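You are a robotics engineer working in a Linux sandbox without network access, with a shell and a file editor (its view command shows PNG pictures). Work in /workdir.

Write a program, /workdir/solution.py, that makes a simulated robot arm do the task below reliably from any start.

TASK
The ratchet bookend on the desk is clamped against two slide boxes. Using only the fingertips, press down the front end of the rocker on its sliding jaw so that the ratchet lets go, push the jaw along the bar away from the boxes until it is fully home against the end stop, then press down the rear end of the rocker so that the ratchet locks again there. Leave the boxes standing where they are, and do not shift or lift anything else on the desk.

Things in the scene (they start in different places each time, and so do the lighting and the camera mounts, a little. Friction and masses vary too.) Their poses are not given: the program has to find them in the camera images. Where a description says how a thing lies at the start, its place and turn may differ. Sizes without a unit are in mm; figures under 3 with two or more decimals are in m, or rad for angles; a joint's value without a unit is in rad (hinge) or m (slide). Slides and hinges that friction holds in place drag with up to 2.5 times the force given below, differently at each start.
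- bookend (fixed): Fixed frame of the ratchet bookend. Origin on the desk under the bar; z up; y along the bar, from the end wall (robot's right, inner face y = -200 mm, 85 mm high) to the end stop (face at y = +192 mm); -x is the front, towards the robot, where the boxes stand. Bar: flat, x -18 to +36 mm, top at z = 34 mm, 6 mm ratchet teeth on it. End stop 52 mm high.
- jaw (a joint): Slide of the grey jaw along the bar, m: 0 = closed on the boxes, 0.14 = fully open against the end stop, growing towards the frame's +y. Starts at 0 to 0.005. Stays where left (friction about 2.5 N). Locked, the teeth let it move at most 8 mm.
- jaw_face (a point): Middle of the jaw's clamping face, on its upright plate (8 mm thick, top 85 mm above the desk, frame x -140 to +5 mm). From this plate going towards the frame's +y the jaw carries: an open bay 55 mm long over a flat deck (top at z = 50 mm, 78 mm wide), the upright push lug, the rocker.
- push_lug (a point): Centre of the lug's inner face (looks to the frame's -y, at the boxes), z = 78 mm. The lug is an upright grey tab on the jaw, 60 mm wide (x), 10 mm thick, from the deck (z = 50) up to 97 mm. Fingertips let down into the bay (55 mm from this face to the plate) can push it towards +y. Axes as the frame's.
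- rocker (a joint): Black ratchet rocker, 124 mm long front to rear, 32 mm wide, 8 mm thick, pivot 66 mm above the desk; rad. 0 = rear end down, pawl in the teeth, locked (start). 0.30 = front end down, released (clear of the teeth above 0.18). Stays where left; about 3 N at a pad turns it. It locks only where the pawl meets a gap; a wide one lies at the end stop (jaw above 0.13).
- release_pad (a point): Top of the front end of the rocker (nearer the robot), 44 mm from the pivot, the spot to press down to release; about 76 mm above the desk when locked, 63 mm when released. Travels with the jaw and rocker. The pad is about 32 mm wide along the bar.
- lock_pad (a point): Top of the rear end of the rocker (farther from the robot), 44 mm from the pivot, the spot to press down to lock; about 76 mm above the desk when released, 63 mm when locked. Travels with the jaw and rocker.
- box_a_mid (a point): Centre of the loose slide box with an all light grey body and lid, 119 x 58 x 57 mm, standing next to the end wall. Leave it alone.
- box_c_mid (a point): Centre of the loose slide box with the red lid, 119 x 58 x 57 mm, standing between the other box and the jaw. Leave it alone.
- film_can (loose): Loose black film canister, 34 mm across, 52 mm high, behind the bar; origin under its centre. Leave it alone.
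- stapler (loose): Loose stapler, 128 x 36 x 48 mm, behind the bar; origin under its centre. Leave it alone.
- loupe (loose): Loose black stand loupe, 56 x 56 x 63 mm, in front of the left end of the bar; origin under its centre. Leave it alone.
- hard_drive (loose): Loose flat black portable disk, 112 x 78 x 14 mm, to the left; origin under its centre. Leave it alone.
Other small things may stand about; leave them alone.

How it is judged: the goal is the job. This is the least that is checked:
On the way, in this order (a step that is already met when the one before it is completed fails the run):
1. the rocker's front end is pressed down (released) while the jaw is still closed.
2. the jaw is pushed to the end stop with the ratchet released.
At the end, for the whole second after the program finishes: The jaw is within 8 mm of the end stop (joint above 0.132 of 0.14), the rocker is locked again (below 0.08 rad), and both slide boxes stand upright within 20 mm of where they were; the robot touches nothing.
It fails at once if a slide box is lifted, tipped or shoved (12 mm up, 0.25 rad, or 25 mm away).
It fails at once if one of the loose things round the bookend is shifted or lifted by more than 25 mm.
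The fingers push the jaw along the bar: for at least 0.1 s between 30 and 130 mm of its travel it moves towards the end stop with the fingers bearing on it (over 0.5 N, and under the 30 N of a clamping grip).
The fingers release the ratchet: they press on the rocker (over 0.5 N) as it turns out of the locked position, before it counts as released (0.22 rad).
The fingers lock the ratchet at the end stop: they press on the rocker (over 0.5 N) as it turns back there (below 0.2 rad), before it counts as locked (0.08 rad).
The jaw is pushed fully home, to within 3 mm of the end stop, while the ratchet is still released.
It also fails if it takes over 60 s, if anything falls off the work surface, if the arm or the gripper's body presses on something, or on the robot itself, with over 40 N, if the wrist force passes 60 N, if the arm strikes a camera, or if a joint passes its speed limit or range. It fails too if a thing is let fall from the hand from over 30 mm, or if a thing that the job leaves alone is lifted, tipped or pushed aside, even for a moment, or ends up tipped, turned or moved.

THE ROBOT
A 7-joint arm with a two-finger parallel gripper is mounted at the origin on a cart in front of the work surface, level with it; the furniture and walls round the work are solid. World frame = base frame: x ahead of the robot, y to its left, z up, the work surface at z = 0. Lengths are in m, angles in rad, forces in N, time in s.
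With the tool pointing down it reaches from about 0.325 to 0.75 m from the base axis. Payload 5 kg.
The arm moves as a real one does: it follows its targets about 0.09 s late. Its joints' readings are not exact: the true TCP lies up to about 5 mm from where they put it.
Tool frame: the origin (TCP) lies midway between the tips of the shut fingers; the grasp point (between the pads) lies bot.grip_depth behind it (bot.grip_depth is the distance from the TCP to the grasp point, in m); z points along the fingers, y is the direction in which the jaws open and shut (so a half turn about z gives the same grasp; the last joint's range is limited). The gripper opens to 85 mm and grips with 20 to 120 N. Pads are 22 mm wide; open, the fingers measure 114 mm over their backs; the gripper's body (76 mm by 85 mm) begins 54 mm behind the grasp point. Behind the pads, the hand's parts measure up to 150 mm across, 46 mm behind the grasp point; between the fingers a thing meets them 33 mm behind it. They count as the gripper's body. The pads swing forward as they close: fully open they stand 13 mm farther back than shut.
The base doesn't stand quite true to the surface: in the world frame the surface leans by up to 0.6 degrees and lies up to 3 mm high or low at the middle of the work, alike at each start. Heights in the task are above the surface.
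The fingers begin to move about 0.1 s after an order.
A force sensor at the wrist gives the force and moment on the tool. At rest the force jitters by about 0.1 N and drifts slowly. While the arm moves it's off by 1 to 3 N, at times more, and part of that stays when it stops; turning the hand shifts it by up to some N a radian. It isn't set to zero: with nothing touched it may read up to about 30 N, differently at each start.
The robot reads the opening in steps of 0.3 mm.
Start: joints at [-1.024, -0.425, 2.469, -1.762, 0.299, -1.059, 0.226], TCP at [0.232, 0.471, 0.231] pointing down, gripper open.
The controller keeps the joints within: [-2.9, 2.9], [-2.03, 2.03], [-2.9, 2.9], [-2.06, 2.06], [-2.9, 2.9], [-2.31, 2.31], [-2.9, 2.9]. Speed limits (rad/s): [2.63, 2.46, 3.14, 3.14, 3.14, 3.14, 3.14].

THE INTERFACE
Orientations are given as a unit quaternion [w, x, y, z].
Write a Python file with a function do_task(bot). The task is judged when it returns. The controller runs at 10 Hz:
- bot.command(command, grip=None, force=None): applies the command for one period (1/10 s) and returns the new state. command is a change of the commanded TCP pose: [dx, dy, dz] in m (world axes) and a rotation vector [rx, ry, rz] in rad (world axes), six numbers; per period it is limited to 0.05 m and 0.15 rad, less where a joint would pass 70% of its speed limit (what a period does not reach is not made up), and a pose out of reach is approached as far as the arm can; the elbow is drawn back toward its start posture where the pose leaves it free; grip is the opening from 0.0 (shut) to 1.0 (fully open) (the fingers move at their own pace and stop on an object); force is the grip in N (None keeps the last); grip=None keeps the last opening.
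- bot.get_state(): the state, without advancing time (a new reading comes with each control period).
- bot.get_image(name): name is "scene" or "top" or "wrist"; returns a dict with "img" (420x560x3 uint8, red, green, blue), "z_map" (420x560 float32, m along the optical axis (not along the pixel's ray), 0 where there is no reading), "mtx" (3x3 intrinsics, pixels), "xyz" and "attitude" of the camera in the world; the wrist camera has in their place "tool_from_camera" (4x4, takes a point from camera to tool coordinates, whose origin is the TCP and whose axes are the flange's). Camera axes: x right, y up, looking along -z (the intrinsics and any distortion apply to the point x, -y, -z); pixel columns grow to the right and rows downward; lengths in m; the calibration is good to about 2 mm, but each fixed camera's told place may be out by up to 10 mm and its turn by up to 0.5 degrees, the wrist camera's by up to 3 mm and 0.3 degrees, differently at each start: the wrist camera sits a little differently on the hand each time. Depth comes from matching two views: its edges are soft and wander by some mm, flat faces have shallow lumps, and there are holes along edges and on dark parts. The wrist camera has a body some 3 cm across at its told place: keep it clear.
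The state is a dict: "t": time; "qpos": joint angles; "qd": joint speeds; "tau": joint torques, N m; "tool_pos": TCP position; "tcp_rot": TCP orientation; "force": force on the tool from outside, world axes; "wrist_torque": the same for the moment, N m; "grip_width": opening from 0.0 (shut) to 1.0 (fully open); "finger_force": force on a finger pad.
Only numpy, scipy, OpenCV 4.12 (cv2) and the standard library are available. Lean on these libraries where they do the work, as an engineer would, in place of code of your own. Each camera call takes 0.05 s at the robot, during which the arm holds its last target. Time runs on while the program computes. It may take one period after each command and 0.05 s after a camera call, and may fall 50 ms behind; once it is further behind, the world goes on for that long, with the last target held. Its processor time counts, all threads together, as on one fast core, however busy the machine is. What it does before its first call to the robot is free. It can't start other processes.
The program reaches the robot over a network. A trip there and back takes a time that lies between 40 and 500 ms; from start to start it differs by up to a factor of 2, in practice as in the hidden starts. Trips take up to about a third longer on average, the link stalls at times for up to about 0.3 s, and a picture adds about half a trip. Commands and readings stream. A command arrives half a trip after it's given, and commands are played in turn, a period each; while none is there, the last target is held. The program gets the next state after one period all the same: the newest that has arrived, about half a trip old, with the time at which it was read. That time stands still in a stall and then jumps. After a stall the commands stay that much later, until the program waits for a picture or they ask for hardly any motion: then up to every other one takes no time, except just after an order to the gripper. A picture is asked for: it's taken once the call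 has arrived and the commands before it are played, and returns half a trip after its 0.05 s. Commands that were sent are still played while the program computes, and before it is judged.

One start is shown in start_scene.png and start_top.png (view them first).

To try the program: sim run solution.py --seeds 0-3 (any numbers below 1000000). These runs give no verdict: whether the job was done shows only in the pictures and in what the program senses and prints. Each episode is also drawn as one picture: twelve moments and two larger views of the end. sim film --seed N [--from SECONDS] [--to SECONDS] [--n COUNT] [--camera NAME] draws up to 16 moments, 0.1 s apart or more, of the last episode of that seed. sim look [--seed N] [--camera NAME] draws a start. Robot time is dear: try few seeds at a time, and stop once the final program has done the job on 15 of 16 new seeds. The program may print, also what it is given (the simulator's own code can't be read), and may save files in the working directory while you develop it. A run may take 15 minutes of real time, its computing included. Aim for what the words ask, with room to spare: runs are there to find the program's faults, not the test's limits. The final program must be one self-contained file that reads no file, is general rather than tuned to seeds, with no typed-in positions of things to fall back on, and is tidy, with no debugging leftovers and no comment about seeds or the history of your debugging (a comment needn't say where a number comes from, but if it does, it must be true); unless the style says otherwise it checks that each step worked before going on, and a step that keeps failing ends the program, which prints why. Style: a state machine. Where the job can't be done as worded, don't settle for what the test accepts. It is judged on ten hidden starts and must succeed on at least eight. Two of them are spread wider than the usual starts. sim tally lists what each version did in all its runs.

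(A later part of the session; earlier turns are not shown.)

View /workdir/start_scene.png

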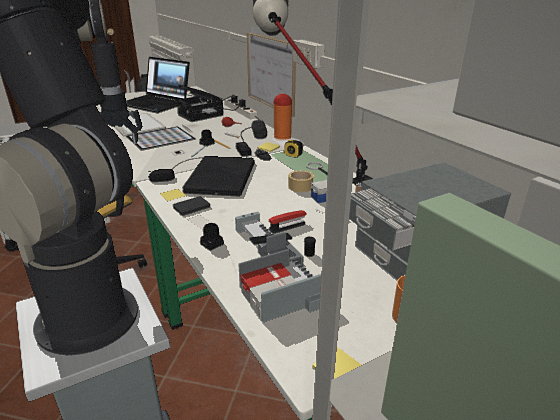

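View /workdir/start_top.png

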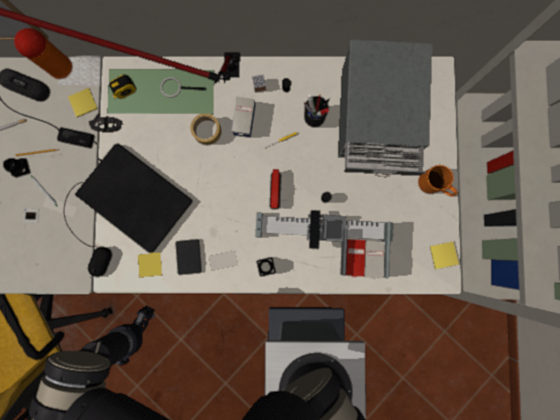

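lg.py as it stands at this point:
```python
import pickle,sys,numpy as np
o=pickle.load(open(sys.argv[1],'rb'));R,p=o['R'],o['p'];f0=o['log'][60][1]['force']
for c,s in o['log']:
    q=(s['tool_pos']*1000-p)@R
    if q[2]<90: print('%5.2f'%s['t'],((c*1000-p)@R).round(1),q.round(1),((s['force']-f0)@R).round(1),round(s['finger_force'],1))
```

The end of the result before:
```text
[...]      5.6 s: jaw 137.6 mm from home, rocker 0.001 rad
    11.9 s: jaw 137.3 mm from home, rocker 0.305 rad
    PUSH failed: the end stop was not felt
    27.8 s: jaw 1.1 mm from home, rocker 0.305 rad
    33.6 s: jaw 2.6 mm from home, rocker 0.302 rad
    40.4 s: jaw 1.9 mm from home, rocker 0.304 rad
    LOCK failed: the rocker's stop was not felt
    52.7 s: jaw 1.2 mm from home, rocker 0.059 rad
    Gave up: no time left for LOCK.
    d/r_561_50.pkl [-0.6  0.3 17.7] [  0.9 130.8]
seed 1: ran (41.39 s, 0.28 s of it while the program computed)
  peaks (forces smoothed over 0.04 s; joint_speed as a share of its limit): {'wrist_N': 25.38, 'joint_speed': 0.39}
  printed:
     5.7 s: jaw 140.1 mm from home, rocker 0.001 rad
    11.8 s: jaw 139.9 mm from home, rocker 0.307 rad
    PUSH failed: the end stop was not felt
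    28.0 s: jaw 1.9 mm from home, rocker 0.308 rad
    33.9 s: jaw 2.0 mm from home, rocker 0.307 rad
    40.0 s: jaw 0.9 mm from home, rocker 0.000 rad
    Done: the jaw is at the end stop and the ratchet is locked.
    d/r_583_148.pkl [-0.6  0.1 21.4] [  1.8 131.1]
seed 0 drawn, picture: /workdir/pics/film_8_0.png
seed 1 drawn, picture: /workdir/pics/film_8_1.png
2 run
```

```bash
cd /workdir; python3 lg.py d/r_561_50.pkl
```

View /workdir/pics/film_8_0.png

```text
 7.09 [-43.6  25.   82.7] [-44.6  23.9  85.7] [-0.2  0.6 -0.2] 0.0
 7.19 [-43.6  25.   82.1] [-44.6  24.   82.4] [ 0.2  0.3 -0.1] 0.0
 7.29 [-43.6  25.   80.5] [-44.   24.4  82. ] [-0.   0.5 -0.4] 0.0
 7.39 [-43.6  25.   78.1] [-43.1  25.   82.1] [0.1 0.2 0.3] 0.0
 7.49 [-43.6  25.   75.2] [-42.5  25.8  81. ] [0.2 0.4 0.2] 0.0
 7.58 [-43.6  25.   72.3] [-42.6  26.1  78.5] [ 0.5  0.3 -0.1] 0.0
 7.69 [-43.6  25.   69.9] [-43.3  25.4  74.4] [0.1 1.2 4.5] 2.3
 7.79 [-43.6  25.   68.3] [-43.8  25.1  71. ] [-1.3  5.4  4.8] 2.5
 7.89 [-43.6  25.   67.7] [-44.1  25.   68.7] [-1.8  4.7  5. ] 2.5
 7.99 [-43.6  25.   67.2] [-44.1  24.9  67.7] [-3.2  4.2  4.9] 2.6
 8.08 [-43.6  25.   66.7] [-44.   24.9  67.5] [-3.9  2.1  5.4] 2.7
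 8.19 [-43.6  25.   66.2] [-43.9  25.   67.3] [-4.6  1.   6.1] 3.0
 8.29 [-43.6  25.   65.7] [-43.9  24.9  66.9] [-4.6  1.5  6.1] 3.2
 8.39 [-43.6  25.   65.2] [-43.9  24.9  66.3] [-4.8  2.2  6.4] 3.2
 8.49 [-43.6  25.   64.7] [-44.   24.9  65.8] [-4.6  2.7  6.2] 3.2
 8.58 [-43.6  25.   64.2] [-44.   24.9  65.3] [-4.7  2.7  6.1] 3.3
 8.69 [-43.6  25.   63.7] [-44.   24.9  64.8] [-4.9  2.6  6.2] 3.3
 8.79 [-43.6  25.   63.2] [-44.   24.9  64.3] [-4.7  2.5  6.1] 3.3
 8.89 [-43.6  25.   62.7] [-44.   24.9  63.8] [-4.9  2.6  6.1] 3.3
 8.99 [-43.6  25.   62.2] [-44.   24.9  63.3] [-4.8  2.5  6.2] 3.3
 9.09 [-43.6  25.   61.7] [-44.   24.9  62.8] [-4.9  2.7  6.1] 3.3
 9.19 [-43.6  25.   61.2] [-44.   24.9  62.3] [-4.6  2.4  5.9] 3.2
 9.29 [-43.6  25.   60.7] [-44.   24.9  61.8] [-4.   2.5  5.7] 3.2
 9.39 [-43.6  25.   60.2] [-44.   24.9  61.3] [-4.3  3.2  9.5] 5.0
 9.45 [-43.6  25.   59.7] [-44.   24.9  61. ] [-4.3  3.7 14.1] 7.3
 9.59 [-43.6  25.   59.7] [-43.9  24.8  60.5] [-5.1  4.6 24.2] 12.4
 9.69 [-43.6  25.   62.4] [-43.9  24.8  60.3] [-4.8  5.3 29.5] 15.0
 9.79 [-43.6  25.   70. ] [-44.   24.7  60.5] [-3.8  5.8 18.9] 9.8
 9.89 [-43.6  25.   81.1] [-45.1  24.   63.4] [-0.6  0.3 -0.8] 0.0
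 9.99 [-43.6  25.   93.3] [-46.1  22.7  71.8] [-0.4  1.  -1.1] 0.0
10.09 [-43.6  25.  104.3] [-44.5  23.6  85. ] [ 0.4  0.1 -0.1] 0.0
13.06 [ -0.1 -39.2  76.4] [ -0.6 -39.2  85.6] [ 0.1  0.2 -0.1] 0.0
13.16 [ -0.1 -39.2  72.7] [ -1.1 -39.7  78.4] [ 0.2  0.1 -0.1] 0.0
13.26 [ -0.1 -39.2  71.4] [ -0.9 -39.7  73.9] [ 0.1  0.3 -0.4] 0.0
13.36 [ -0.1 -38.7  71.4] [ -0.5 -39.5  71.7] [ 0.   0.4 -0.3] 0.0
13.45 [ -0.1 -37.3  71.4] [ -0.2 -39.4  71.5] [-0.1  0.5  0.1] 0.0
13.56 [ -0.1 -35.1  71.4] [ -0.2 -38.9  71.7] [-0.2  0.1 -0. ] 0.0
13.66 [ -0.1 -32.4  71.4] [ -0.1 -36.9  71.8] [ 0.1 -0.2 -0.1] 0.0
13.76 [ -0.1 -29.5  71.4] [  0.  -33.9  71.7] [ 0.1  0.2 -0.1] 0.0
13.86 [ -0.1 -26.8  71.4] [  0.1 -30.8  71.6] [-0.3  0.3 -0.2] 0.0
13.96 [ -0.1 -24.7  71.4] [  0.1 -27.9  71.6] [-0.6  0.4  0.4] 0.0
14.06 [ -0.1 -23.2  71.4] [  0.1 -25.4  71.6] [0.2 0.6 0.1] 0.0
14.16 [ -0.1 -22.7  71.4] [  0.1 -23.6  71.6] [ 0.2  0.4 -0. ] 0.0
14.26 [ -0.1 -22.3  71.4] [  0.2 -22.6  71.7] [-0.   0.2 -0.2] 0.0
14.36 [ -0.1 -20.9  71.4] [  0.  -22.4  71.6] [-0.1  0.2 -0.3] 0.0
14.46 [ -0.1 -18.7  71.4] [ -0.1 -22.2  71.5] [ 0.1 -0.1 -0.2] 0.0
14.56 [ -0.1 -15.6  71.4] [ -0.2 -21.3  71.5] [ 1.6 -5.8 -2.5] 2.8
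14.66 [ -0.1 -11.8  71.4] [ -0.2 -18.8  71.5] [ 1.2 -5.6 -2.4] 2.9
14.76 [-0.1 -7.1 71.4] [ -0.1 -15.3  71.5] [ 1.2 -5.7 -2.5] 2.9
14.86 [-0.1 -1.8 71.4] [ -0.2 -11.1  71.5] [ 0.8 -5.8 -3.3] 2.9
14.96 [-0.1  4.1 71.4] [-0.2 -6.2 71.5] [ 1.  -5.7 -3.1] 3.0
15.06 [-0.1 10.6 71.4] [-0.2 -0.6 71.5] [ 1.  -5.5 -3.1] 3.0
15.16 [-0.1 17.5 71.4] [-0.2  5.5 71.5] [ 0.7 -5.5 -3.7] 3.0
15.26 [-0.1 24.8 71.4] [-0.2 12.2 71.5] [ 0.7 -5.9 -3.9] 3.0
15.36 [-0.1 32.3 71.4] [-0.2 19.3 71.5] [ 0.9 -6.3 -4.1] 3.0
15.46 [-0.1 40.  71.4] [-0.2 26.7 71.5] [ 1.1 -5.6 -3.4] 3.0
15.56 [-0.1 47.8 71.4] [-0.3 34.4 71.5] [ 0.3 -6.5 -3.7] 3.0
15.66 [-0.1 55.5 71.4] [-0.2 42.1 71.5] [ 1.  -6.4 -4.1] 3.0
15.76 [-0.1 63.  71.4] [-0.3 49.9 71.5] [ 0.9 -6.1 -3.6] 3.0
15.86 [-0.1 70.3 71.4] [-0.3 57.6 71.5] [ 0.4 -5.7 -3.4] 3.0
15.96 [-0.1 77.2 71.4] [-0.3 65.1 71.5] [ 0.2 -5.7 -3.2] 3.0
16.06 [-0.1 83.7 71.4] [-0.3 72.2 71.5] [ 0.3 -6.2 -2.5] 3.0
16.16 [-0.1 89.6 71.4] [-0.3 79.  71.5] [-0.2 -5.7 -2.2] 3.0
16.26 [-0.1 95.  71.4] [-0.3 85.4 71.5] [-0.3 -5.9 -1.8] 3.0
16.36 [-0.1 99.6 71.4] [-0.3 91.1 71.5] [-0.3 -6.  -2. ] 2.9
16.40 [-1.000e-01  1.035e+02  7.140e+01] [-0.3 93.4 71.5] [-1.  -5.8 -2.2] 2.9
16.56 [-1.000e-01  1.065e+02  7.140e+01] [ -0.3 100.6  71.6] [-0.5 -5.6 -4.4] 2.9
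16.66 [-1.000e-01  1.087e+02  7.140e+01] [ -0.3 104.3  71.6] [-0.2 -5.4 -5.1] 2.8
16.76 [-1.000e-01  1.101e+02  7.140e+01] [ -0.3 107.1  71.6] [-0.2 -5.  -5.2] 2.8
16.86 [-1.000e-01  1.105e+02  7.140e+01] [ -0.3 109.   71.6] [-0.1 -5.5 -4.8] 2.8
16.96 [-1.000e-01  1.105e+02  7.140e+01] [ -0.3 109.9  71.6] [-0.5 -5.4 -4.4] 2.7
17.06 [-1.000e-01  1.105e+02  7.140e+01] [ -0.3 110.   71.6] [-0.6 -4.8 -3.3] 2.5
17.16 [-1.000e-01  1.105e+02  7.140e+01] [ -0.3 110.   71.6] [-0.9 -4.7 -5.1] 2.4
17.26 [-1.000e-01  1.105e+02  7.140e+01] [ -0.3 110.2  71.6] [-0.7 -5.4 -4.9] 2.7
17.36 [-1.000e-01  1.105e+02  7.140e+01] [ -0.3 110.3  71.6] [-0.9 -5.5 -5.3] 2.7
17.46 [-1.000e-01  1.105e+02  7.140e+01] [ -0.3 110.5  71.6] [-0.7 -5.3 -5.6] 2.7
17.56 [-1.000e-01  1.105e+02  7.140e+01] [ -0.3 110.6  71.6] [-0.9 -5.5 -5.7] 2.7
17.66 [-1.000e-01  1.107e+02  7.140e+01] [ -0.3 110.7  71.6] [-0.8 -5.3 -5.5] 2.7
17.76 [-1.000e-01  1.107e+02  7.140e+01] [ -0.3 110.7  71.6] [-0.8 -5.4 -5.4] 2.7
17.86 [-1.000e-01  1.108e+02  7.140e+01] [ -0.3 110.8  71.6] [-0.6 -5.3 -5.9] 2.7
17.96 [-1.000e-01  1.108e+02  7.140e+01] [ -0.3 110.9  71.6] [-0.7 -5.5 -5.7] 2.7
18.06 [-1.000e-01  1.109e+02  7.140e+01] [ -0.3 110.9  71.6] [-0.7 -5.5 -5.8] 2.7
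18.16 [-1.00e-01  1.11e+02  7.14e+01] [ -0.3 111.   71.6] [-0.7 -5.4 -5.5] 2.7
18.26 [-1.00e-01  1.11e+02  7.14e+01] [ -0.3 111.1  71.6] [-0.7 -5.5 -5.3] 2.7
18.36 [-1.000e-01  1.111e+02  7.140e+01] [ -0.3 111.1  71.6] [-0.7 -5.3 -5.4] 2.7
18.46 [-1.000e-01  1.111e+02  7.140e+01] [ -0.3 111.1  71.6] [-0.8 -5.4 -5.5] 2.7
18.56 [-1.000e-01  1.112e+02  7.140e+01] [ -0.3 111.2  71.6] [-0.9 -5.4 -5.4] 2.7
18.66 [-1.000e-01  1.113e+02  7.140e+01] [ -0.3 111.3  71.6] [-0.5 -5.5 -5.8] 2.7
18.75 [-1.000e-01  1.113e+02  7.140e+01] [ -0.3 111.3  71.6] [-0.6 -5.4 -5.5] 2.7
18.86 [-1.000e-01  1.114e+02  7.140e+01] [ -0.3 111.5  71.6] [-0.6 -5.2 -5.4] 2.7
18.96 [-1.000e-01  1.115e+02  7.140e+01] [ -0.3 111.4  71.6] [-0.7 -5.5 -5.2] 2.7
19.06 [-1.000e-01  1.115e+02  7.140e+01] [ -0.3 111.6  71.6] [-0.8 -5.5 -5.3] 2.7
19.16 [-1.000e-01  1.116e+02  7.140e+01] [ -0.3 111.6  71.6] [-0.7 -5.4 -5.4] 2.7
19.26 [-1.000e-01  1.117e+02  7.140e+01] [ -0.3 111.7  71.6] [-0.7 -5.3 -5.5] 2.7
19.36 [-1.000e-01  1.117e+02  7.140e+01] [ -0.3 111.8  71.6] [-0.9 -5.3 -5.8] 2.7
19.46 [-1.000e-01  1.118e+02  7.140e+01] [ -0.3 111.9  71.6] [-0.7 -5.3 -5.2] 2.7
19.56 [-1.000e-01  1.119e+02  7.140e+01] [ -0.3 111.9  71.6] [-0.5 -5.5 -5.2] 2.7
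19.66 [-1.00e-01  1.12e+02  7.14e+01] [ -0.3 112.   71.6] [-0.6 -5.1 -5.3] 2.7
19.75 [-1.000e-01  1.121e+02  7.140e+01] [ -0.3 112.1  71.6] [-0.7 -5.4 -5.4] 2.7
19.86 [-1.000e-01  1.121e+02  7.140e+01] [ -0.3 112.1  71.6] [-0.5 -5.4 -5.1] 2.7
19.96 [-1.000e-01  1.122e+02  7.140e+01] [ -0.3 112.2  71.6] [-0.5 -5.3 -5.1] 2.7
20.06 [-1.000e-01  1.122e+02  7.140e+01] [ -0.3 112.3  71.6] [-0.4 -5.5 -5.2] 2.7
20.16 [-1.000e-01  1.123e+02  7.140e+01] [ -0.3 112.3  71.6] [-0.3 -5.3 -5.4] 2.7
20.25 [-1.000e-01  1.124e+02  7.140e+01] [ -0.3 112.4  71.6] [-0.5 -5.2 -5.2] 2.7
20.36 [-1.000e-01  1.124e+02  7.140e+01] [ -0.3 112.5  71.6] [-0.5 -5.1 -5.3] 2.7
20.46 [-1.000e-01  1.125e+02  7.140e+01] [ -0.3 112.5  71.6] [-0.5 -5.3 -5.3] 2.7
20.56 [-1.000e-01  1.126e+02  7.140e+01] [ -0.3 112.6  71.6] [-0.5 -5.4 -5.3] 2.7
20.66 [-1.000e-01  1.126e+02  7.140e+01] [ -0.3 112.7  71.6] [-0.5 -5.3 -5.4] 2.7
20.76 [-1.000e-01  1.127e+02  7.140e+01] [ -0.3 112.7  71.6] [-0.2 -5.4 -5.3] 2.7
20.86 [-1.000e-01  1.127e+02  7.140e+01] [ -0.3 112.7  71.6] [-0.4 -5.5 -5.2] 2.7
20.95 [-1.000e-01  1.128e+02  7.140e+01] [ -0.3 112.8  71.6] [-0.4 -5.2 -5.1] 2.7
21.06 [-1.000e-01  1.129e+02  7.140e+01] [ -0.3 112.9  71.6] [-0.5 -5.4 -5.2] 2.7
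21.16 [-1.000e-01  1.129e+02  7.140e+01] [ -0.3 112.9  71.6] [-0.5 -5.4 -5.4] 2.7
21.25 [-1.00e-01  1.13e+02  7.14e+01] [ -0.3 113.   71.6] [-0.5 -5.3 -5.4] 2.7
21.36 [-1.00e-01  1.13e+02  7.14e+01] [ -0.3 113.   71.6] [-0.4 -5.2 -5.2] 2.7
21.46 [-1.000e-01  1.131e+02  7.140e+01] [ -0.3 113.1  71.6] [-0.4 -5.  -5.4] 2.7
21.56 [-1.000e-01  1.131e+02  7.140e+01] [ -0.3 113.2  71.6] [-0.5 -5.2 -5.2] 2.7
21.66 [-1.000e-01  1.132e+02  7.140e+01] [ -0.3 113.2  71.6] [-0.5 -5.1 -5.2] 2.7
21.76 [-1.000e-01  1.132e+02  7.140e+01] [ -0.3 113.2  71.6] [-0.5 -5.1 -5.1] 2.7
21.86 [-1.000e-01  1.133e+02  7.140e+01] [ -0.3 113.3  71.6] [-0.5 -5.4 -5.3] 2.7
21.96 [-1.000e-01  1.133e+02  7.140e+01] [ -0.3 113.3  71.6] [-0.2 -5.1 -5.3] 2.7
22.06 [-1.000e-01  1.134e+02  7.140e+01] [ -0.3 113.4  71.6] [-0.4 -5.1 -5.1] 2.7
22.15 [-1.000e-01  1.134e+02  7.140e+01] [ -0.3 113.5  71.6] [-0.6 -5.  -5.3] 2.7
22.15 [-1.000e-01  1.135e+02  7.140e+01] [ -0.3 113.5  71.6] [-0.6 -5.  -5.3] 2.7
22.36 [-1.000e-01  1.135e+02  7.140e+01] [ -0.3 113.5  71.6] [-0.4 -5.  -5.2] 2.7
22.46 [-1.000e-01  1.136e+02  7.140e+01] [ -0.3 113.5  71.6] [-0.3 -5.  -5.3] 2.7
22.55 [-1.000e-01  1.136e+02  7.140e+01] [ -0.3 113.6  71.6] [-0.6 -5.2 -4.9] 2.7
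22.66 [-1.000e-01  1.136e+02  7.140e+01] [ -0.3 113.6  71.6] [-0.6 -5.2 -5.5] 2.7
22.76 [-1.000e-01  1.137e+02  7.140e+01] [ -0.3 113.7  71.6] [-0.9 -5.  -5.2] 2.7
22.86 [-1.000e-01  1.137e+02  7.140e+01] [ -0.3 113.8  71.6] [-0.4 -5.1 -5.4] 2.7
22.96 [-1.000e-01  1.138e+02  7.140e+01] [ -0.3 113.8  71.6] [-0.9 -4.9 -5.4] 2.7
23.06 [-1.000e-01  1.138e+02  7.140e+01] [ -0.3 113.8  71.6] [-0.6 -5.2 -5.1] 2.7
23.16 [-1.000e-01  1.139e+02  7.140e+01] [ -0.3 113.8  71.6] [-0.6 -5.1 -4.9] 2.7
23.26 [-1.000e-01  1.139e+02  7.140e+01] [ -0.3 113.9  71.6] [-0.4 -5.3 -5.2] 2.7
23.36 [-1.000e-01  1.139e+02  7.140e+01] [ -0.3 113.9  71.6] [-0.4 -5.2 -5. ] 2.7
23.46 [-1.00e-01  1.14e+02  7.14e+01] [ -0.3 114.   71.6] [-0.4 -5.2 -4.9] 2.7
23.56 [-1.00e-01  1.14e+02  7.14e+01] [ -0.3 114.   71.6] [-0.4 -5.2 -5. ] 2.7
23.66 [-1.00e-01  1.14e+02  7.14e+01] [ -0.3 114.   71.6] [-0.5 -5.2 -5.2] 2.7
23.76 [-1.000e-01  1.141e+02  7.140e+01] [ -0.3 114.   71.6] [-0.4 -5.3 -5.2] 2.7
23.86 [-1.000e-01  1.141e+02  7.140e+01] [ -0.3 114.1  71.6] [-0.6 -5.3 -5.2] 2.7
23.96 [-1.000e-01  1.142e+02  7.140e+01] [ -0.3 114.1  71.6] [-0.2 -5.1 -5.1] 2.7
24.06 [-1.000e-01  1.142e+02  7.140e+01] [ -0.3 114.2  71.6] [-0.5 -5.3 -5.2] 2.7
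24.06 [-1.000e-01  1.142e+02  7.140e+01] [ -0.3 114.2  71.6] [-0.5 -5.3 -5.2] 2.7
24.06 [-1.000e-01  1.142e+02  7.140e+01] [ -0.3 114.2  71.6] [-0.5 -5.3 -5.2] 2.7
24.36 [-1.000e-01  1.142e+02  7.140e+01] [ -0.3 114.3  71.6] [-0.5 -5.1 -5.5] 2.7
24.46 [-1.000e-01  1.143e+02  7.140e+01] [ -0.3 114.2  71.6] [-0.6 -5.4 -5. ] 2.7
24.56 [-1.000e-01  1.143e+02  7.140e+01] [ -0.3 114.3  71.6] [-0.4 -6.1 -5.2] 3.2
24.66 [-1.000e-01  1.143e+02  7.140e+01] [ -0.3 114.3  71.6] [-0.1 -5.9 -5.9] 3.2
24.76 [-1.000e-01  1.143e+02  7.140e+01] [ -0.3 114.3  71.6] [-0.3 -6.2 -5.5] 3.3
24.86 [-1.000e-01  1.143e+02  7.140e+01] [ -0.3 114.3  71.6] [ 0.1 -6.6 -5.4] 3.4
24.96 [-1.000e-01  1.132e+02  7.140e+01] [ -0.3 114.3  71.6] [-0.4 -6.3 -5.4] 3.3
25.06 [-1.000e-01  1.103e+02  7.140e+01] [ -0.3 114.2  71.6] [0.1 0.2 0.1] 0.0
25.16 [-1.000e-01  1.075e+02  7.140e+01] [ -0.3 113.2  71.5] [-0.   0.2  0.1] 0.0
25.26 [-1.000e-01  1.063e+02  7.140e+01] [ -0.4 110.   71.5] [ 0.1  0.  -0. ] 0.0
25.36 [-1.000e-01  1.063e+02  7.430e+01] [ -0.4 106.5  71.6] [-0.   0.2 -0.1] 0.0
25.46 [-1.000e-01  1.063e+02  8.220e+01] [-1.000e-01  1.053e+02  7.210e+01] [ 0.1  0.7 -0.5] 0.0
25.56 [-1.000e-01  1.063e+02  9.290e+01] [ -1.1 105.   75.8] [ 0.   0.4 -1.1] 0.0
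25.66 [-1.000e-01  1.063e+02  1.037e+02] [ -0.9 104.9  85. ] [-0.1  0.8 -0.7] 0.0
29.23 [ 0.5 98.4 71.8] [-0.1 97.8 86.3] [-0.5 -0.4 -0.3] 0.0
29.32 [ 0.5 98.9 71.8] [-0.2 97.6 80.1] [-0.2  0.2  0.3] 0.0
29.43 [  0.5 100.3  71.8] [ 0.  97.8 74.9] [0.1 0.3 0.1] 0.0
29.52 [  0.5 102.5  71.8] [ 0.2 98.  72.3] [ 0.1  0.7 -0.4] 0.0
29.62 [  0.5 105.2  71.8] [ 0.4 98.2 71.8] [ 0.2  0.5 -0.3] 0.0
29.73 [  0.5 108.1  71.8] [ 0.6 98.7 72. ] [ 0.2  0.3 -0.1] 0.0
29.82 [  0.5 110.8  71.8] [  0.6 100.3  72.2] [0.2 0.8 0.1] 0.0
29.93 [  0.5 112.9  71.8] [  0.6 103.5  72.2] [ 0.5  0.4 -0.4] 0.0
30.02 [  0.5 114.4  71.8] [  0.8 106.7  72.4] [ 0.   0.4 -0. ] 0.0
30.12 [  0.5 114.9  71.8] [  0.8 109.6  72.3] [0.  0.5 0.3] 0.0
30.15 [  0.5 114.1  71.8] [  0.8 110.3  72.3] [-0.2  0.2  0.2] 0.0
30.15 [  0.5 112.7  71.8] [  0.8 110.3  72.3] [-0.2  0.2  0.2] 0.0
30.43 [  0.5 111.9  71.8] [  0.6 114.3  72. ] [ 1.9 -4.9 -0.9] 2.6
30.52 [  0.5 112.4  71.8] [  0.6 114.3  72. ] [ 0.6 -4.4 -1.9] 2.3
30.62 [  0.5 112.9  71.8] [  0.6 114.   72. ] [-0.1  0.1 -0.2] 0.0
30.73 [  0.5 113.4  71.8] [  0.5 113.   71.8] [ 0.   0.4 -0.1] 0.0
30.82 [  0.5 113.9  71.8] [  0.3 112.   71.7] [0. 0. 0.] 0.0
30.93 [  0.5 113.9  71.8] [  0.3 111.9  71.7] [0.1 0.3 0.1] 0.0
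31.02 [  0.5 113.9  71.8] [  0.3 112.2  71.8] [ 0.2  0.2 -0.1] 0.0
31.12 [  0.5 113.9  71.8] [  0.4 113.   71.8] [0.1 0.2 0.2] 0.0
31.23 [  0.5 114.4  71.8] [  0.5 113.7  71.9] [0.4 0.3 0.1] 0.0
31.32 [  0.5 114.9  71.8] [  0.5 114.1  71.9] [ 0.2  0.3 -0.2] 0.0
31.43 [  0.5 115.4  71.8] [  0.5 114.3  71.9] [-0.  -5.5 -1.5] 2.8
31.52 [  0.5 115.7  71.8] [  0.5 114.4  72. ] [ -1.4 -13.2  -5.7] 6.7
31.62 [  0.5 115.7  71.8] [  0.5 114.4  72. ] [ -0.2 -17.1  -6.4] 8.7
31.73 [  0.5 114.6  71.8] [  0.5 114.4  72. ] [  0.3 -17.9  -8.3] 9.0
31.82 [  0.5 111.7  71.8] [  0.5 114.4  72. ] [  0.3 -16.7  -8.1] 8.5
31.82 [  0.5 108.9  71.8] [  0.5 114.4  72. ] [  0.3 -16.7  -8.1] 8.5
32.02 [  0.5 107.7  71.8] [  0.4 112.8  71.9] [0.1 0.4 0.2] 0.0
32.12 [  0.5 107.7  74.7] [  0.5 111.6  72. ] [0.2 0.6 0.3] 0.0
32.23 [  0.5 107.7  82.6] [  0.5 109.9  72. ] [ 0.   0.5 -0. ] 0.0
32.33 [  0.5 107.7  93.3] [  0.5 107.8  72.1] [ 0.1 -0.  -0.4] 0.0
32.42 [  0.5 107.7 104.1] [ -0.2 107.1  74. ] [-0.1  0.5 -0.5] 0.0
32.52 [  0.5 107.7 111.9] [ -0.5 106.1  81.8] [ 0.2  0.3 -0.3] 0.0
34.82 [-0.7 96.6 77. ] [-1.1 96.4 86.2] [0.2 0.7 0.1] 0.0
34.92 [-0.7 96.6 73.2] [-1.5 95.7 78.6] [ 0.4  0.4 -0.2] 0.0
35.02 [-0.7 96.6 71.9] [-1.3 95.9 74.2] [ 0.3  0.3 -0.6] 0.0
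35.12 [-0.7 97.1 71.9] [-1.  96.2 72.2] [ 0.3 -0.  -0.4] 0.0
35.23 [-0.7 98.5 71.9] [-0.7 96.5 72. ] [ 0.3  0.1 -0. ] 0.0
35.33 [ -0.7 100.7  71.9] [-0.5 97.1 72.3] [0.  0.  0.2] 0.0
35.42 [ -0.7 103.4  71.9] [-0.5 99.3 72.4] [-0.  -0.3 -0. ] 0.0
35.52 [ -0.7 106.3  71.9] [ -0.5 102.1  72.4] [0.1 0.1 0.1] 0.0
35.62 [ -0.7 109.   71.9] [ -0.4 105.4  72.5] [0.4 0.1 0.4] 0.0
35.73 [ -0.7 111.2  71.9] [ -0.4 108.3  72.4] [0.5 0.4 0.1] 0.0
35.83 [ -0.7 112.6  71.9] [ -0.5 110.6  72.2] [ 0.1  0.6 -0.3] 0.0
35.92 [ -0.7 113.1  71.9] [ -0.6 112.3  72.1] [-0.1  0.3  0.2] 0.0
36.02 [ -0.7 112.8  71.9] [ -0.6 113.2  72. ] [-0.1  0.   0.5] 0.0
36.12 [ -0.7 112.1  71.9] [ -0.6 113.3  72. ] [0.2 0.1 0.1] 0.0
36.23 [ -0.7 111.7  71.9] [ -0.6 113.1  72. ] [0.3 0.3 0.1] 0.0
36.33 [ -0.7 112.2  71.9] [ -0.6 112.4  72. ] [ 0.1  0.1 -0.1] 0.0
36.42 [ -0.7 112.7  71.9] [ -0.6 111.9  72. ] [-0.1  0.2  0. ] 0.0
36.52 [ -0.7 113.1  71.9] [ -0.6 111.9  72. ] [ 0.1  0.2 -0. ] 0.0
36.62 [ -0.7 113.1  71.9] [ -0.6 112.1  72. ] [-0.1  0.3 -0.2] 0.0
36.73 [ -0.7 113.3  71.9] [ -0.6 112.5  72. ] [ 0.   0.3 -0.1] 0.0
36.83 [ -0.7 113.7  71.9] [ -0.6 112.8  72. ] [0.3 0.4 0.1] 0.0
36.92 [ -0.7 114.   71.9] [ -0.6 113.3  72. ] [ 0.2  0.3 -0. ] 0.0
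37.02 [ -0.7 114.5  71.9] [ -0.6 113.7  72.1] [ 0.4  0.3 -0. ] 0.0
37.12 [ -0.7 114.9  71.9] [ -0.6 114.2  72.1] [0.1 0.3 0.1] 0.0
37.23 [ -0.7 115.4  71.9] [ -0.6 114.3  72.1] [ 1.9 -6.9  0.4] 3.5
37.33 [ -0.7 115.6  71.9] [ -0.6 114.4  72.1] [  3.5 -12.3   0.9] 6.1
37.42 [ -0.7 115.6  71.9] [ -0.6 114.4  72.1] [  4.  -13.5  -0.6] 6.8
37.52 [ -0.7 114.4  71.9] [ -0.6 114.4  72.1] [  3.9 -13.4  -0.7] 6.7
37.62 [ -0.7 111.6  71.9] [ -0.6 114.4  72.1] [  3.3 -11.9  -0.8] 5.9
37.73 [ -0.7 108.7  71.9] [ -0.7 113.9  72.1] [0.2 0.2 0.1] 0.0
37.83 [ -0.7 107.6  71.9] [ -0.9 111.8  71.9] [ 0.1  0.7 -0.3] 0.0
37.92 [ -0.7 107.6  74.8] [ -0.9 108.5  72. ] [ 0.2 -0.2 -0. ] 0.0
38.02 [ -0.7 107.6  82.7] [ -1.  106.8  72.5] [-0.1  0.6 -0.1] 0.0
38.12 [ -0.7 107.6  93.4] [ -2.  106.2  76.3] [-0.4 -0.2 -0. ] 0.0
38.23 [ -0.7 107.6 104.2] [ -1.7 106.   85.5] [-0.6  0.3 -0.1] 0.0
41.89 [ 44.6 162.   84.1] [ 43.7 161.2  86.3] [-0.4  0.5 -0.2] 0.0
41.99 [ 44.6 162.   83.5] [ 43.6 161.1  83.1] [ 0.2  0.3 -0.3] 0.0
42.09 [ 44.6 162.   81.9] [ 44.3 161.5  83.2] [ 0.2  0.3 -0.2] 0.0
42.19 [ 44.6 162.   79.5] [ 45.1 162.3  83.6] [0.5 0.2 0.1] 0.0
42.29 [ 44.6 162.   76.6] [ 45.4 162.9  82.5] [0.3 0.2 0.4] 0.0
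42.39 [ 44.6 162.   73.7] [ 45.3 162.9  79.6] [0.1 0.4 0.3] 0.0
42.49 [ 44.6 162.   71.3] [ 44.9 162.3  75.7] [2.8 1.3 5.4] 2.4
42.59 [ 44.6 162.   69.7] [ 45.2 162.1  72.5] [4.4 1.9 5.1] 2.4
42.69 [ 44.6 162.   69.1] [ 44.9 161.9  70.2] [4.8 1.8 5.1] 2.4
42.79 [ 44.6 162.   69.1] [ 44.8 161.9  69.2] [4.8 1.2 4.7] 2.4
42.89 [ 44.6 162.   68.9] [ 44.8 161.9  69.1] [5.  1.1 5. ] 2.4
42.98 [ 44.6 162.   68.7] [ 44.8 162.   69.1] [5.1 0.  5.1] 2.4
43.09 [ 44.6 162.   68.7] [ 44.8 162.1  69. ] [ 5.4 -1.   5.1] 2.4
43.19 [ 44.6 162.   68.6] [ 44.8 162.   68.9] [ 5.6 -0.7  5. ] 2.4
43.29 [ 44.6 162.   68.5] [ 44.7 162.1  68.9] [ 5.1 -0.9  5. ] 2.4
43.39 [ 44.6 162.   68.5] [ 44.7 162.1  68.8] [ 4.7 -1.3  4.7] 2.4
43.49 [ 44.6 162.   68.4] [ 44.6 162.1  68.7] [ 4.8 -1.1  4.9] 2.4
43.59 [ 44.6 162.   68.3] [ 44.6 162.2  68.6] [ 4.1 -0.8  4.7] 2.4
43.69 [ 44.6 162.   68.2] [ 44.6 162.2  68.6] [ 4.2 -1.2  5. ] 2.4
43.79 [ 44.6 162.   68.2] [ 44.6 162.2  68.5] [ 3.8 -1.2  4.8] 2.4
43.88 [ 44.6 162.   68.1] [ 44.6 162.1  68.5] [ 3.7 -1.3  4.9] 2.4
43.88 [ 44.6 162.   68.1] [ 44.6 162.1  68.5] [ 3.7 -1.3  4.9] 2.4
44.08 [ 44.6 162.   68.1] [ 44.7 162.2  68.4] [ 3.3 -1.4  4.9] 2.4
44.19 [ 44.6 162.   68. ] [ 44.7 162.1  68.4] [ 3.2 -1.1  4.8] 2.4
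44.29 [ 44.6 162.   68. ] [ 44.7 162.2  68.3] [ 3.1 -1.1  5. ] 2.4
44.39 [ 44.6 162.   67.9] [ 44.7 162.2  68.3] [ 2.8 -1.3  4.6] 2.4
44.49 [ 44.6 162.   67.9] [ 44.7 162.2  68.2] [ 2.5 -1.2  5. ] 2.4
44.59 [ 44.6 162.   67.9] [ 44.7 162.2  68.2] [ 2.5 -1.   5.3] 2.5
44.69 [ 44.6 162.   67.8] [ 44.6 162.2  68.1] [ 2.8 -0.6  5.1] 2.6
44.79 [ 44.6 162.   67.7] [ 44.6 162.1  68. ] [ 2.7 -0.7  5.2] 2.6
44.89 [ 44.6 162.   67.6] [ 44.6 162.1  68. ] [ 2.3 -0.8  5.4] 2.6
44.99 [ 44.6 162.   67.6] [ 44.6 162.1  67.9] [ 2.5 -0.7  5.4] 2.7
45.09 [ 44.6 162.   67.5] [ 44.6 162.2  67.8] [ 2.6 -0.8  5.5] 2.8
45.19 [ 44.6 162.   67.4] [ 44.6 162.1  67.8] [ 2.5 -1.   5.6] 2.8
45.29 [ 44.6 162.   67.4] [ 44.6 162.1  67.7] [ 2.4 -0.6  5.6] 2.8
45.35 [ 44.6 162.   67.3] [ 44.6 162.1  67.7] [ 2.4 -0.9  5.8] 2.8
45.49 [ 44.6 162.   67.3] [ 44.6 162.1  67.5] [ 2.7 -0.9  5.7] 2.8
45.56 [ 44.6 162.   67.1] [ 44.6 162.1  67.5] [ 2.4 -0.8  5.7] 2.8
45.69 [ 44.6 162.   67.1] [ 44.6 162.1  67.4] [ 2.2 -0.9  5.7] 2.8
45.79 [ 44.6 162.   67.1] [ 44.6 162.1  67.4] [ 2.4 -0.7  5.8] 2.9
45.89 [ 44.6 162.   67. ] [ 44.6 162.1  67.3] [ 2.5 -0.7  5.6] 2.9
45.99 [ 44.6 162.   66.9] [ 44.7 162.1  67.2] [ 2.3 -0.6  5.9] 2.9
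46.09 [ 44.6 162.   66.9] [ 44.7 162.1  67.2] [ 2.4 -0.9  5.8] 2.9
46.18 [ 44.6 162.   66.8] [ 44.7 162.1  67.1] [ 2.3 -0.8  5.6] 2.9
46.29 [ 44.6 162.   66.7] [ 44.7 162.2  67.1] [ 2.7 -0.7  5.6] 2.9
46.39 [ 44.6 162.   66.7] [ 44.6 162.2  67. ] [ 2.5 -0.6  5.9] 2.9
46.49 [ 44.6 162.   66.6] [ 44.7 162.1  66.9] [ 2.7 -0.7  5.5] 2.9
46.59 [ 44.6 162.   66.6] [ 44.7 162.1  66.9] [ 2.7 -0.6  5.7] 2.9
46.69 [ 44.6 162.   66.5] [ 44.7 162.1  66.8] [ 2.8 -0.6  5.9] 2.9
46.79 [ 44.6 162.   66.4] [ 44.7 162.1  66.8] [ 2.9 -0.4  5.9] 2.9
46.89 [ 44.6 162.   66.4] [ 44.7 162.1  66.7] [ 2.7 -0.8  5.9] 2.9
46.99 [ 44.6 162.   66.3] [ 44.7 162.2  66.6] [ 2.8 -0.6  5.6] 2.9
47.08 [ 44.6 162.   66.2] [ 44.7 162.1  66.6] [ 2.8 -0.6  5.8] 2.9
47.19 [ 44.6 162.   66.2] [ 44.7 162.1  66.5] [ 3.  -0.6  5.6] 2.9
47.29 [ 44.6 162.   66.1] [ 44.7 162.2  66.5] [ 2.9 -0.8  5.7] 2.9
47.39 [ 44.6 162.   66.1] [ 44.7 162.1  66.4] [ 2.7 -0.7  6. ] 2.9
47.49 [ 44.6 162.   66. ] [ 44.7 162.1  66.3] [ 2.9 -0.8  5.5] 2.9
47.59 [ 44.6 162.   65.9] [ 44.7 162.2  66.3] [ 2.9 -0.8  5.9] 2.9
47.68 [ 44.6 162.   65.9] [ 44.7 162.2  66.2] [ 2.8 -0.6  6. ] 2.9
47.79 [ 44.6 162.   65.8] [ 44.7 162.2  66.1] [ 2.9 -0.6  5.8] 2.9
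47.88 [ 44.6 162.   65.8] [ 44.7 162.2  66.1] [ 3.1 -0.4  5.5] 2.9
47.99 [ 44.6 162.   65.7] [ 44.7 162.2  66.1] [ 3.1 -0.7  5.8] 2.9
48.09 [ 44.6 162.   65.7] [ 44.7 162.2  66. ] [ 3.2 -0.8  5.6] 2.9
48.19 [ 44.6 162.   65.6] [ 44.7 162.1  65.9] [ 3.2 -0.7  5.6] 2.9
48.29 [ 44.6 162.   65.5] [ 44.7 162.2  65.9] [ 3.2 -0.8  5.9] 2.9
48.39 [ 44.6 162.   65.5] [ 44.7 162.2  65.8] [ 3.  -0.6  5.8] 2.9
48.49 [ 44.6 162.   65.4] [ 44.7 162.2  65.8] [ 3.1 -0.6  5.8] 2.9
48.59 [ 44.6 162.   65.4] [ 44.8 162.1  65.7] [ 3.1 -0.8  6. ] 2.9
48.69 [ 44.6 162.   65.3] [ 44.7 162.2  65.7] [ 3.2 -0.8  6. ] 2.9
48.79 [ 44.6 162.   65.3] [ 44.8 162.2  65.6] [ 3.  -0.6  5.7] 2.9
48.89 [ 44.6 162.   65.2] [ 44.7 162.1  65.5] [ 3.2 -0.8  5.8] 2.9
48.99 [ 44.6 162.   65.1] [ 44.7 162.1  65.5] [ 3.2 -0.7  5.8] 2.9
49.08 [ 44.6 162.   65.1] [ 44.7 162.1  65.5] [ 3.1 -0.8  5.7] 2.9
49.19 [ 44.6 162.   65.1] [ 44.8 162.2  65.4] [ 3.1 -0.5  5.7] 2.9
49.29 [ 44.6 162.   65. ] [ 44.7 162.1  65.3] [ 3.2 -0.6  5.9] 2.9
49.39 [ 44.6 162.   64.9] [ 44.7 162.1  65.3] [ 3.2 -0.6  5.8] 2.9
49.49 [ 44.6 162.   64.9] [ 44.7 162.1  65.2] [ 3.1 -0.8  6. ] 2.9
49.59 [ 44.6 162.   64.8] [ 44.7 162.2  65.1] [ 3.3 -0.6  5.9] 2.9
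49.69 [ 44.6 162.   64.8] [ 44.8 162.2  65.1] [ 3.3 -0.8  5.9] 2.9
49.79 [ 44.6 162.   64.7] [ 44.7 162.1  65. ] [ 3.2 -0.4  5.8] 2.9
49.89 [ 44.6 162.   64.7] [ 44.7 162.1  65. ] [ 3.3 -0.7  6. ] 2.9
49.99 [ 44.6 162.   64.6] [ 44.8 162.2  64.9] [ 3.3 -0.7  5.7] 2.9
50.09 [ 44.6 162.   64.5] [ 44.7 162.2  64.9] [ 3.3 -0.6  5.6] 2.9
50.19 [ 44.6 162.   64.5] [ 44.7 162.2  64.8] [ 3.2 -0.8  5.9] 2.9
50.28 [ 44.6 162.   64.4] [ 44.8 162.2  64.8] [ 3.4 -0.8  5.8] 2.9
50.39 [ 44.6 162.   64.4] [ 44.8 162.2  64.7] [ 3.4 -0.7  5.7] 2.9
50.49 [ 44.6 162.   64.3] [ 44.8 162.2  64.7] [ 3.4 -0.6  5.8] 2.9
50.58 [ 44.6 162.   64.3] [ 44.8 162.2  64.6] [ 3.4 -0.6  5.8] 3.0
50.69 [ 44.6 162.   64.2] [ 44.7 162.2  64.6] [ 3.5 -0.7  5.7] 2.9
50.73 [ 44.6 162.   66.8] [ 44.7 162.2  64.5] [ 3.1 -0.6  5.9] 2.9
50.89 [ 44.6 162.   74. ] [ 44.7 162.1  64.5] [ 3.2 -0.6  5.5] 2.9
50.98 [ 44.6 162.   84.4] [ 44.4 162.   64.8] [ 0.4  0.6 -0.5] 0.0
51.09 [ 44.6 162.   95.9] [ 42.2 160.4  69.1] [-0.3  0.1 -1.4] 0.0
51.19 [ 44.6 162.  106.3] [ 43.  160.1  79.4] [ 0.4 -0.1 -0.4] 0.0
```

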